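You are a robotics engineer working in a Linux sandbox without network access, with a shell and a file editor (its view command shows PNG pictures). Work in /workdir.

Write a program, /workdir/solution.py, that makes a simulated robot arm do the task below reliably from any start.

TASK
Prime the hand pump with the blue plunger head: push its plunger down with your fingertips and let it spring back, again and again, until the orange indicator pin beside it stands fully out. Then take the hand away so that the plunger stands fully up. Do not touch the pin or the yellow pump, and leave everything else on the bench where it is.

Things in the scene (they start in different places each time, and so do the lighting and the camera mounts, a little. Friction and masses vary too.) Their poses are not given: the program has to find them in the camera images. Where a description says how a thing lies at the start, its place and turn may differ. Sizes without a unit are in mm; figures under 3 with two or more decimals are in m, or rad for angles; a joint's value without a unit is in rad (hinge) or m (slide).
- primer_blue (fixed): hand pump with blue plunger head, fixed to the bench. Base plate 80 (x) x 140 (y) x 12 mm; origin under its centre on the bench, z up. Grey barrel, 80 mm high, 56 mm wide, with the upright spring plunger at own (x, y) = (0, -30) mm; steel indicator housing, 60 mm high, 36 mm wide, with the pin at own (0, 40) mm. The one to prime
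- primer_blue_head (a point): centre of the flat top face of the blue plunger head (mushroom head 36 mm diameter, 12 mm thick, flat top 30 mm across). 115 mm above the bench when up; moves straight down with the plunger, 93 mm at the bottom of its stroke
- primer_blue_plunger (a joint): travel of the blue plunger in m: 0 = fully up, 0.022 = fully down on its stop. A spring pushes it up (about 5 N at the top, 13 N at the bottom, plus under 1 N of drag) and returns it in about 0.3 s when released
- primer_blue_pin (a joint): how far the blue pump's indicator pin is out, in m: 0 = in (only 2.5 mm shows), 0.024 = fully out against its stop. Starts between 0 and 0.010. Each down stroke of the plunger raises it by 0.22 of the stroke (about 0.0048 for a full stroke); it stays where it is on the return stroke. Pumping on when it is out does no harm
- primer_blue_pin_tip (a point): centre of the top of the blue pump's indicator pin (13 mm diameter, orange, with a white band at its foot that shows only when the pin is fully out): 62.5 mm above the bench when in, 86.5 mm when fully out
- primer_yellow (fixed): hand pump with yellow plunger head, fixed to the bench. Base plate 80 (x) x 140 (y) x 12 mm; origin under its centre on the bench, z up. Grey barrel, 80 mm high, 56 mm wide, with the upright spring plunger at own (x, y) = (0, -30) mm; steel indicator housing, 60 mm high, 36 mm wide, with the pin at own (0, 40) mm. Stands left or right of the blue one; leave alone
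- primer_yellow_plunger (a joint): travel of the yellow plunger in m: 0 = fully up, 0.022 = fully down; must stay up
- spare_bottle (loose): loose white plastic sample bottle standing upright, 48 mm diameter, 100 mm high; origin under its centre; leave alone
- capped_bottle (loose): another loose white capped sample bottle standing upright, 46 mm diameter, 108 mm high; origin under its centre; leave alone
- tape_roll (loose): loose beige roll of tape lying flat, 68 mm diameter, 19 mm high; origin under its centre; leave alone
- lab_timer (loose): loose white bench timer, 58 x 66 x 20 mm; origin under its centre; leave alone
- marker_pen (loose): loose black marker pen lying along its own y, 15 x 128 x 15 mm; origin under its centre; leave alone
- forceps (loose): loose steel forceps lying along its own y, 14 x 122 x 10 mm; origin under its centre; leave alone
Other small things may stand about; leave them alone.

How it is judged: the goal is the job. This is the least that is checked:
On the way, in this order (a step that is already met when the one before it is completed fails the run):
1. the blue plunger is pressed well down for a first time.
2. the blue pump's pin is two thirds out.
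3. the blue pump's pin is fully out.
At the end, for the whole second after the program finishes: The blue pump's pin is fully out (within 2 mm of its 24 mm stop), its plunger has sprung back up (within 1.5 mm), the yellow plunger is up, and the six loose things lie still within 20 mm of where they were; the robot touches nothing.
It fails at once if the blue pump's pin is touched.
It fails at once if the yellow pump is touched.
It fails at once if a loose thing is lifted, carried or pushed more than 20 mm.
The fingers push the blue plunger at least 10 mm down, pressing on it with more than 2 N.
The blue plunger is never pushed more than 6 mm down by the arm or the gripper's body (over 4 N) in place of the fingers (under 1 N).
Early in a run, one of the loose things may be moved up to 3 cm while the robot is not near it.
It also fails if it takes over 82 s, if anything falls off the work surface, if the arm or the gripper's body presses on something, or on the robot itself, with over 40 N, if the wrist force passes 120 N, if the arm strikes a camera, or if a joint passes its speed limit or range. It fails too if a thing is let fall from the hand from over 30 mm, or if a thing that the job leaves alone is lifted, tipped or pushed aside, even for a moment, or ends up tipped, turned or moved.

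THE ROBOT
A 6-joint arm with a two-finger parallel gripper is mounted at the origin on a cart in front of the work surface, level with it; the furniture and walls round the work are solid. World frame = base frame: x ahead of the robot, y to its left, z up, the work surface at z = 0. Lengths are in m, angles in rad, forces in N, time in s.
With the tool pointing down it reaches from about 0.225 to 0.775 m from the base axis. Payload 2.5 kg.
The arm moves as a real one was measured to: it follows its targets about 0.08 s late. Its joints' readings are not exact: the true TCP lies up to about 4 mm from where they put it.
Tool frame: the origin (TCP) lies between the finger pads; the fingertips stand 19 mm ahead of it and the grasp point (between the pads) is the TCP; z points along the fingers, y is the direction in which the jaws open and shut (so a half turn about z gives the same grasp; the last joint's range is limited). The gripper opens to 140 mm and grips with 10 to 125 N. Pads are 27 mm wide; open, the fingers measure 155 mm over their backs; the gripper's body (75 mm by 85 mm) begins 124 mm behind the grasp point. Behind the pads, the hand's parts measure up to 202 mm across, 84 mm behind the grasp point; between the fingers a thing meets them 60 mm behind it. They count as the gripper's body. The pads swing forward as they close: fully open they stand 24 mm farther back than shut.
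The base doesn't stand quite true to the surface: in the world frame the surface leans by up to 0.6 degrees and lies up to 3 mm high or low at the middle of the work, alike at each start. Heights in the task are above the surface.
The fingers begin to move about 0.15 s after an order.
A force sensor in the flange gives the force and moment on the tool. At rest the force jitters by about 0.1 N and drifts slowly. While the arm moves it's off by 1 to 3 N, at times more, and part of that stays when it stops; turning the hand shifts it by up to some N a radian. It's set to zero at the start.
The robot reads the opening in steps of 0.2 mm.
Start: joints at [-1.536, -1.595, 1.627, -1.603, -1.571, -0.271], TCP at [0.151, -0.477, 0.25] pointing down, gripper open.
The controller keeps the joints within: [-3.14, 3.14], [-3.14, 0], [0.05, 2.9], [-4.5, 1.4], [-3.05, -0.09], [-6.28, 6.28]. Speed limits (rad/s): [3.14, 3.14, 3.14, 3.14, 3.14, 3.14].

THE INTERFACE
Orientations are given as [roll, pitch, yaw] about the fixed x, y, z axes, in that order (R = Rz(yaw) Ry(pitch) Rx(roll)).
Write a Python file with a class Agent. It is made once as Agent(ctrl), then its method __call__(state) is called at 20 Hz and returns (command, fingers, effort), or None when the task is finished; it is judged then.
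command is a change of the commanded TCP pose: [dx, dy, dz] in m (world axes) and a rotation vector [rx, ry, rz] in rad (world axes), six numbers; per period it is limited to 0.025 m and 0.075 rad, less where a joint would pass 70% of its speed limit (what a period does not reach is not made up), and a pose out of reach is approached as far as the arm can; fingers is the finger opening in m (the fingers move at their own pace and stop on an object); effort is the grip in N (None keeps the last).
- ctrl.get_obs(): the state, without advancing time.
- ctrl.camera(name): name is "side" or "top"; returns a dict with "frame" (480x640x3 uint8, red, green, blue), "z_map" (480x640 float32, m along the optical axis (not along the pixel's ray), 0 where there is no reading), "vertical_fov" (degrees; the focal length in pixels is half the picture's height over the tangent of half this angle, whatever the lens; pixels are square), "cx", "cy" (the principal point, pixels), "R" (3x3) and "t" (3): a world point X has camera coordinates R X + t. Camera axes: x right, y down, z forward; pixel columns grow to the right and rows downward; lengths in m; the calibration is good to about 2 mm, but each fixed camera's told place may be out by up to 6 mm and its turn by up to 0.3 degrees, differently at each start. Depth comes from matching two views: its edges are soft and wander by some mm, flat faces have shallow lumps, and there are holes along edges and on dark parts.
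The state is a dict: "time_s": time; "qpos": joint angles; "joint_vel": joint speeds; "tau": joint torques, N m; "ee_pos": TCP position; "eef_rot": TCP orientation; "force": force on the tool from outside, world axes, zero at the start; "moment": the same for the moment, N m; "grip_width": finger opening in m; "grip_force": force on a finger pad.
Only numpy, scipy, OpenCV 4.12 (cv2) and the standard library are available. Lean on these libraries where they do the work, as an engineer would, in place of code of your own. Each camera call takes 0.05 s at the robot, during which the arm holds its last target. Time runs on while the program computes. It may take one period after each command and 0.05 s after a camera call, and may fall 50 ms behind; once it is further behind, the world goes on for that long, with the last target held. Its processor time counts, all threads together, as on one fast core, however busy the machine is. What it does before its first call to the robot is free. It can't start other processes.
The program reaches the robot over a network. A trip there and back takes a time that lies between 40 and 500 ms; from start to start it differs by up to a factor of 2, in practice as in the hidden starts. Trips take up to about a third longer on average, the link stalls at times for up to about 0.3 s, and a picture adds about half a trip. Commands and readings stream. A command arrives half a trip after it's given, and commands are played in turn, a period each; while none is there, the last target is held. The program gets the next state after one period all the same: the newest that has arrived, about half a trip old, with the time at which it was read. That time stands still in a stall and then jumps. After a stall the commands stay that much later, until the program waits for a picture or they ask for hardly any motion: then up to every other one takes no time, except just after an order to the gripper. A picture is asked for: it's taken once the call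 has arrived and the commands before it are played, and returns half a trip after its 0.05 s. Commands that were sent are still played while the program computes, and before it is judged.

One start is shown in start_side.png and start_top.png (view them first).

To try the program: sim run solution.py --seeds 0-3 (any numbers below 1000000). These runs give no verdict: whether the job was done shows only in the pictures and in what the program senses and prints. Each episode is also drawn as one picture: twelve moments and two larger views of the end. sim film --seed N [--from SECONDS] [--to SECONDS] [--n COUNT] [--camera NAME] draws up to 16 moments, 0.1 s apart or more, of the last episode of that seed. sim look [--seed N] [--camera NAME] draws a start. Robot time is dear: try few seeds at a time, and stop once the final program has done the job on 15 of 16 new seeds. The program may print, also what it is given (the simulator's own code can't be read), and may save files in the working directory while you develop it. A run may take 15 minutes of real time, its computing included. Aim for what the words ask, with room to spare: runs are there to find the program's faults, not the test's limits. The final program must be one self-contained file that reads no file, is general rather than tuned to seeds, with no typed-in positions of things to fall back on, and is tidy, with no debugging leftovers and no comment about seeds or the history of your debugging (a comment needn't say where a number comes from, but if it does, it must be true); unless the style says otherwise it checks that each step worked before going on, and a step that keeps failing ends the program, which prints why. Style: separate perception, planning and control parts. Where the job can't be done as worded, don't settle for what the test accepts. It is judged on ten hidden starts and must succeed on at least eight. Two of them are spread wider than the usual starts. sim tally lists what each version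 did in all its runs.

View /workdir/start_side.png

View /workdir/start_top.png

```bash
cd /workdir; ls -la; sim --help; sim run --help; sim look --help; sim film --help; nproc; python3 -c "import numpy, scipy, cv2; print(numpy.__version__, scipy.__version__, cv2.__version__)"
```

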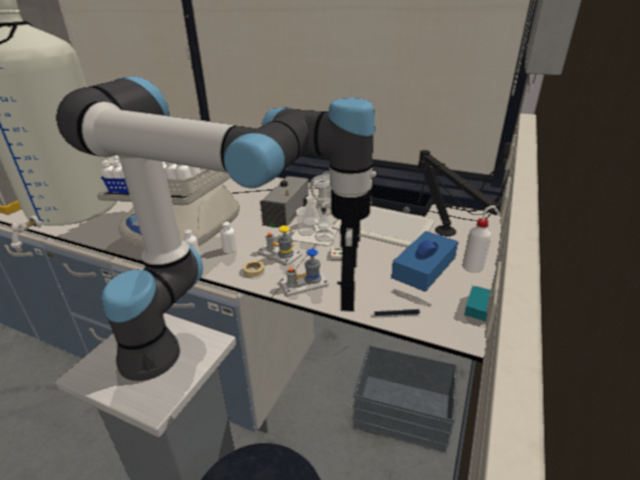

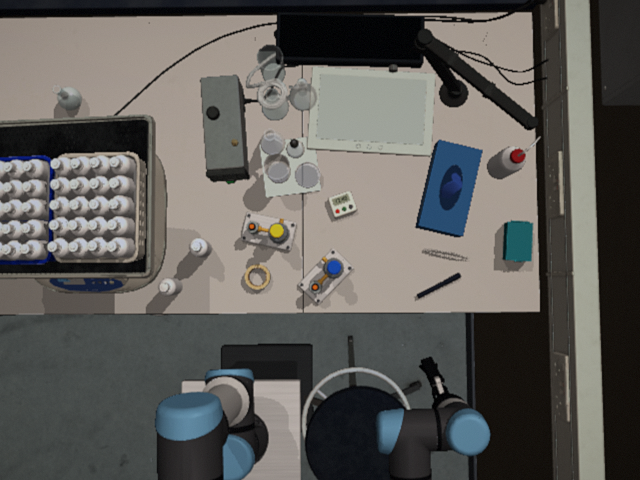

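```text
total 816
drwxr-xr-x  3 agent agent   4096 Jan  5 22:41 .
drwxr-xr-x 23 root  root    4096 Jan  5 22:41 ..
drwxr-xr-x  2 agent agent   4096 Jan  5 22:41 pics
-rw-r--r--  1 agent agent 387952 Jan  1  1970 start_side.png
-rw-r--r--  1 agent agent 430542 Jan  1  1970 start_top.png
usage: sim [-h] {run,look,film,tally} ...

positional arguments:
  {run,look,film,tally}

options:
  -h, --help            show this help message and exit
usage: sim run [-h] [--seeds SEEDS] [--film] program

positional arguments:
  program

options:
  -h, --help     show this help message and exit
  --seeds SEEDS
  --film
usage: sim look [-h] [--seed SEED] [--camera CAMERA]

options:
  -h, --help       show this help message and exit
  --seed SEED
  --camera CAMERA
usage: sim film [-h] [--seed SEED] [--from START] [--to STOP] [--n N]
                [--camera CAMERA]

options:
  -h, --help       show this help message and exit
  --seed SEED
  --from START
  --to STOP
  --n N
  --camera CAMERA
4
2.3.5 1.16.1 4.12.0
```

```bash
cd /workdir; mkdir -p data; cat > grab.py <<'E'
import numpy as np, pickle, time, os
class Agent:
    def __init__(s, ctrl):
        s.c=ctrl
    def __call__(s, st):
        d={'st':st}
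        for n in ('top','side'):
            d[n]=[s.c.camera(n) for i in range(3)]
        print(st, s.c.get_obs()['time_s'])
        print({k:v for k,v in d['top'][0].items() if k not in('frame','z_map')})
        print({k:v for k,v in d['side'][0].items() if k not in('frame','z_map')})
        name='data/g_%d.pkl'%int(abs(d['top'][0]['t'][0])*1e7)
        print(name)
        pickle.dump(d,open(name,'wb'))
        return None
E
sim run grab.py --seeds 0-7; ls data pics
```

```text
seed 0: ran (3.58 s)
  peaks (forces smoothed over 0.04 s; joint_speed as a share of its limit): {'wrist_N': 0.03, 'joint_speed': 0.0}
  printed:
    {'time_s': 0.0, 'qpos': array([-1.5363  , -1.5945  ,  1.6272  , -1.6035  , -1.5708  , -0.271308]), 'joint_vel': array([ 8.37639535e-04, -8.03695539e-04, -2.80324526e-03, -4.04979054e-04,
           -2.48099038e-03, -2.59221665e-05]), 'tau': array([ 1.73419384e-01, -2.26509199e+01, -2.37004548e+01, -2.69652201e+00,
            1.12106642e-02,  2.12162363e-02]), 'ee_pos': array([ 0.15053331, -0.47681037,  0.25019886]), 'eef_rot': array([ 3.14158813e+00, -2.55445470e-06, -1.26499200e+00]), 'force': array([0., 0., 0.]), 'moment': array([-4.76335004e-05, -6.70218568e-04,  4.05422182e-04]), 'grip_force': 0.0, 'grip_width': 0.14007} 2.175
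    {'vertical_fov': 40.326764504218296, 'cx': 314.1892227949398, 'cy': 241.00235209723525, 'R': array([[ 0.00269708, -0.99999194,  0.00297317],
           [-0.99850666, -0.00285528, -0.05455541],
           [ 0.05456346, -0.00282159, -0.99850632]]), 't': array([-0.20466232,  0.54290485,  1.73216359])}
    {'vertical_fov': 60.55239797050749, 'cx': 314.1242938269661, 'cy': 237.48192223299526, 'R': array([[ 0.40230625, -0.91529191, -0.01975873],
           [-0.49668539, -0.20008078, -0.84455391],
           [ 0.76906002,  0.34958319, -0.53510587]]), 't': array([-0.42069952,  0.29279153,  1.05032344])}
    data/g_2046623.pkl
seed 1: ran (2.77 s)
  peaks (forces smoothed over 0.04 s; joint_speed as a share of its limit): {'wrist_N': 0.03, 'joint_speed': 0.0}
  printed:
    {'time_s': 0.0, 'qpos': array([-1.5363  , -1.5945  ,  1.6272  , -1.6035  , -1.5708  , -0.271296]), 'joint_vel': array([-0.00067525,  0.00026279, -0.00248057,  0.0004145 ,  0.00172892,
            0.001883  ]), 'tau': array([  0.18491923, -22.72045943, -23.67420818,  -2.68864658,
             0.06981134,   0.04938773]), 'ee_pos': array([ 0.15053331, -0.47681037,  0.25019886]), 'eef_rot': array([ 3.14158813e+00, -2.55450898e-06, -1.26500400e+00]), 'force': array([0., 0., 0.]), 'moment': array([0.00776821, 0.00517851, 0.00292715]), 'grip_force': 0.0, 'grip_width': 0.14007} 1.4083
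    {'vertical_fov': 40.326764504218296, 'cx': 314.1892227949398, 'cy': 241.00235209723525, 'R': array([[-0.01928911, -0.99979875,  0.00551231],
           [-0.99919793,  0.01908343, -0.03520394],
           [ 0.03509166, -0.00618694, -0.99936495]]), 't': array([-0.20991623,  0.51331205,  1.73721519])}
    {'vertical_fov': 60.55239797050749, 'cx': 314.1242938269661, 'cy': 237.48192223299526, 'R': array([[ 0.403685  , -0.91486478, -0.00780158],
           [-0.51691053, -0.22103489, -0.82701093],
           [ 0.75487875,  0.33788463, -0.5621317 ]]), 't': array([-0.43165556,  0.28360255,  1.05480588])}
    data/g_2099162.pkl
seed 2: ran (3.14 s)
  peaks (forces smoothed over 0.04 s; joint_speed as a share of its limit): {'wrist_N': 0.03, 'joint_speed': 0.0}
  printed:
    {'time_s': 0.0, 'qpos': array([-1.5363  , -1.5945  ,  1.6272  , -1.6035  , -1.5708  , -0.271296]), 'joint_vel': array([-0.00094808, -0.00110314,  0.00077888,  0.0012949 ,  0.00066885,
           -0.0016346 ]), 'tau': array([ 1.73609891e-01, -2.27672047e+01, -2.37025272e+01, -2.69757919e+00,
            1.60225661e-02, -3.81956419e-02]), 'ee_pos': array([ 0.15053331, -0.47681037,  0.25019886]), 'eef_rot': array([ 3.14158813e+00, -2.55450898e-06, -1.26500400e+00]), 'force': array([0., 0., 0.]), 'moment': array([-0.00011925,  0.00112855,  0.00085103]), 'grip_force': 0.0, 'grip_width': 0.14007} 1.7667
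    {'vertical_fov': 40.326764504218296, 'cx': 314.1892227949398, 'cy': 241.00235209723525, 'R': array([[-2.94381468e-02, -9.99563514e-01, -2.48521453e-03],
           [-9.98149708e-01,  2.95286626e-02, -5.31527821e-02],
           [ 5.32029668e-02,  9.15896751e-04, -9.98583299e-01]]), 't': array([-0.19908082,  0.53471661,  1.75884812])}
    {'vertical_fov': 60.55239797050749, 'cx': 314.1242938269661, 'cy': 237.48192223299526, 'R': array([[ 0.42467586, -0.90512884, -0.01980421],
           [-0.48871876, -0.21077759, -0.84659718],
           [ 0.76210523,  0.36920807, -0.5318656 ]]), 't': array([-0.41190704,  0.31744351,  1.05026315])}
    data/g_1990808.pkl
seed 3: ran (2.73 s)
  peaks (forces smoothed over 0.04 s; joint_speed as a share of its limit): {'wrist_N': 0.03, 'joint_speed': 0.0}
  printed:
    {'time_s': 0.0, 'qpos': array([-1.5363  , -1.5945  ,  1.6272  , -1.6035  , -1.570788, -0.271296]), 'joint_vel': array([-0.00130837,  0.00097023, -0.00037293,  0.0017304 , -0.00108898,
           -0.00112083]), 'tau': array([ 1.29225148e-01, -2.28457413e+01, -2.37144743e+01, -2.63808422e+00,
            4.10470795e-02, -7.60086658e-03]), 'ee_pos': array([ 0.15053721, -0.47681024,  0.25019886]), 'eef_rot': array([-3.14158562e+00, -5.77027209e-06, -1.26500400e+00]), 'force': array([0., 0., 0.]), 'moment': array([-0.00611548,  0.00095785,  0.00466199]), 'grip_force': 0.0, 'grip_width': 0.14007} 1.375
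    {'vertical_fov': 40.326764504218296, 'cx': 314.1892227949398, 'cy': 241.00235209723525, 'R': array([[-1.25184167e-02, -9.99921639e-01,  6.80898392e-05],
           [-9.99073012e-01,  1.25049875e-02, -4.11915298e-02],
           [ 4.11874506e-02, -5.83679457e-04, -9.99151266e-01]]), 't': array([-0.21130652,  0.52509809,  1.7589817 ])}
    {'vertical_fov': 60.55239797050749, 'cx': 314.1242938269661, 'cy': 237.48192223299526, 'R': array([[ 0.44256846, -0.89630189,  0.02785831],
           [-0.47480634, -0.26057388, -0.84063083],
           [ 0.76071815,  0.35880939, -0.5408916 ]]), 't': array([-0.42832451,  0.27027842,  1.0664899 ])}
    data/g_2113065.pkl
seed 4: ran (3.08 s)
  peaks (forces smoothed over 0.04 s; joint_speed as a share of its limit): {'wrist_N': 0.03, 'joint_speed': 0.0}
  printed:
    {'time_s': 0.0, 'qpos': array([-1.5363  , -1.5945  ,  1.6272  , -1.6035  , -1.5708  , -0.271296]), 'joint_vel': array([-0.00049548,  0.00039519, -0.00123464, -0.000471  , -0.00166655,
            0.00049449]), 'tau': array([  0.16436157, -22.8083506 , -23.71471183,  -2.67654932,
            -0.03140325,  -0.02901546]), 'ee_pos': array([ 0.15053331, -0.47681037,  0.25019886]), 'eef_rot': array([ 3.14158813e+00, -2.55450898e-06, -1.26500400e+00]), 'force': array([0., 0., 0.]), 'moment': array([ 0.00108484, -0.00202901,  0.00949477]), 'grip_force': 0.0, 'grip_width': 0.14007} 1.7083
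    {'vertical_fov': 40.326764504218296, 'cx': 314.1892227949398, 'cy': 241.00235209723525, 'R': array([[-0.03291623, -0.99943586,  0.00666983],
           [-0.99789725,  0.03249128, -0.05608377],
           [ 0.05583542, -0.00850187, -0.99840379]]), 't': array([-0.20747288,  0.55421942,  1.7222134 ])}
    {'vertical_fov': 60.55239797050749, 'cx': 314.1242938269661, 'cy': 237.48192223299526, 'R': array([[ 0.41413592, -0.91004395,  0.01764808],
           [-0.4851269 , -0.23709038, -0.8416888 ],
           [ 0.77015799,  0.34001201, -0.53967444]]), 't': array([-0.43864724,  0.29523973,  1.0533801 ])}
    data/g_2074728.pkl
seed 5: ran (3.16 s)
  peaks (forces smoothed over 0.04 s; joint_speed as a share of its limit): {'wrist_N': 0.03, 'joint_speed': 0.0}
  printed:
    {'time_s': 0.0, 'qpos': array([-1.5363  , -1.5945  ,  1.6272  , -1.6035  , -1.5708  , -0.271308]), 'joint_vel': array([ 3.38108560e-04,  2.18605077e-03, -1.67895334e-03, -1.44710837e-03,
            1.74813821e-05, -6.03203730e-05]), 'tau': array([  0.16960705, -22.90554439, -23.76782791,  -2.65210712,
            -0.04563636,   0.024693  ]), 'ee_pos': array([ 0.15053331, -0.47681037,  0.25019886]), 'eef_rot': array([ 3.14158813e+00, -2.55445470e-06, -1.26499200e+00]), 'force': array([0., 0., 0.]), 'moment': array([-0.00913768, -0.00321382, -0.00077957]), 'grip_force': 0.0, 'grip_width': 0.14007} 1.7833
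    {'vertical_fov': 40.326764504218296, 'cx': 314.1892227949398, 'cy': 241.00235209723525, 'R': array([[-0.01986583, -0.99979599,  0.00365046],
           [-0.99793957,  0.01960589, -0.06109195],
           [ 0.06100792, -0.00485659, -0.99812547]]), 't': array([-0.20850952,  0.53673883,  1.75178507])}
    {'vertical_fov': 60.55239797050749, 'cx': 314.1242938269661, 'cy': 237.48192223299526, 'R': array([[ 0.43898378, -0.89828022, -0.01964417],
           [-0.49555731, -0.2238226 , -0.83924156],
           [ 0.74947728,  0.37814824, -0.54340382]]), 't': array([-0.40793386,  0.29314869,  1.05254192])}
    data/g_2085095.pkl
seed 6: ran (3.52 s)
  peaks (forces smoothed over 0.04 s; joint_speed as a share of its limit): {'wrist_N': 0.03, 'joint_speed': 0.0}
  printed:
    {'time_s': 0.0, 'qpos': array([-1.5363  , -1.5945  ,  1.6272  , -1.6035  , -1.5708  , -0.271296]), 'joint_vel': array([-0.00143907,  0.00176336, -0.00045118, -0.00064374, -0.00135768,
            0.0006577 ]), 'tau': array([  0.1478714 , -22.81394776, -23.70603593,  -2.62685309,
             0.06677469,   0.02371712]), 'ee_pos': array([ 0.15053331, -0.47681037,  0.25019886]), 'eef_rot': array([ 3.14158813e+00, -2.55450898e-06, -1.26500400e+00]), 'force': array([0., 0., 0.]), 'moment': array([ 0.00113021, -0.00611508,  0.00421657]), 'grip_force': 0.0, 'grip_width': 0.14007} 2.125
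    {'vertical_fov': 40.326764504218296, 'cx': 314.1892227949398, 'cy': 241.00235209723525, 'R': array([[ 2.38838325e-02, -9.99714734e-01, -1.11918058e-04],
           [-9.98403402e-01, -2.38467715e-02, -5.12052578e-02],
           [ 5.11879818e-02,  1.33471717e-03, -9.98688144e-01]]), 't': array([-0.23926706,  0.51754226,  1.75878301])}
    {'vertical_fov': 60.55239797050749, 'cx': 314.1242938269661, 'cy': 237.48192223299526, 'R': array([[ 0.43841909, -0.89876336,  0.00362378],
           [-0.48610826, -0.24051232, -0.84015034],
           [ 0.7559679 ,  0.36657639, -0.54234148]]), 't': array([-0.41604993,  0.28700926,  1.07418851])}
    data/g_2392670.pkl
seed 7: ran (3.41 s)
  peaks (forces smoothed over 0.04 s; joint_speed as a share of its limit): {'wrist_N': 0.03, 'joint_speed': 0.0}
  printed:
    {'time_s': 0.0, 'qpos': array([-1.5363  , -1.5945  ,  1.6272  , -1.603512, -1.5708  , -0.271308]), 'joint_vel': array([-1.12877922e-03, -4.02286041e-05, -4.96761888e-04,  7.02577067e-04,
            1.15728689e-03, -1.29053697e-03]), 'tau': array([  0.16298457, -22.75415806, -23.74901882,  -2.57627921,
            -0.0246115 ,  -0.07374488]), 'ee_pos': array([ 0.15053344, -0.47681427,  0.25020006]), 'eef_rot': array([ 3.14158491e+00, -1.41155089e-05, -1.26499200e+00]), 'force': array([0., 0., 0.]), 'moment': array([ 0.00720616, -0.00251176, -0.00665348]), 'grip_force': 0.0, 'grip_width': 0.14007} 2.0
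    {'vertical_fov': 40.326764504218296, 'cx': 314.1892227949398, 'cy': 241.00235209723525, 'R': array([[-0.01567853, -0.99962615,  0.02239982],
           [-0.99902201,  0.01473489, -0.04168812],
           [ 0.04134248, -0.02303153, -0.99887955]]), 't': array([-0.23212987,  0.52474164,  1.72689871])}
    {'vertical_fov': 60.55239797050749, 'cx': 314.1242938269661, 'cy': 237.48192223299526, 'R': array([[ 0.44528585, -0.89519945,  0.01839715],
           [-0.46243724, -0.24752041, -0.85140204],
           [ 0.76672831,  0.37060976, -0.5241909 ]]), 't': array([-0.43384941,  0.27350141,  1.05771054])}
    data/g_2321298.pkl
8 run
data:
g_1990808.pkl
g_2046623.pkl
g_2074728.pkl
g_2085095.pkl
g_2099162.pkl
g_2113065.pkl
g_2321298.pkl
g_2392670.pkl

pics:
```

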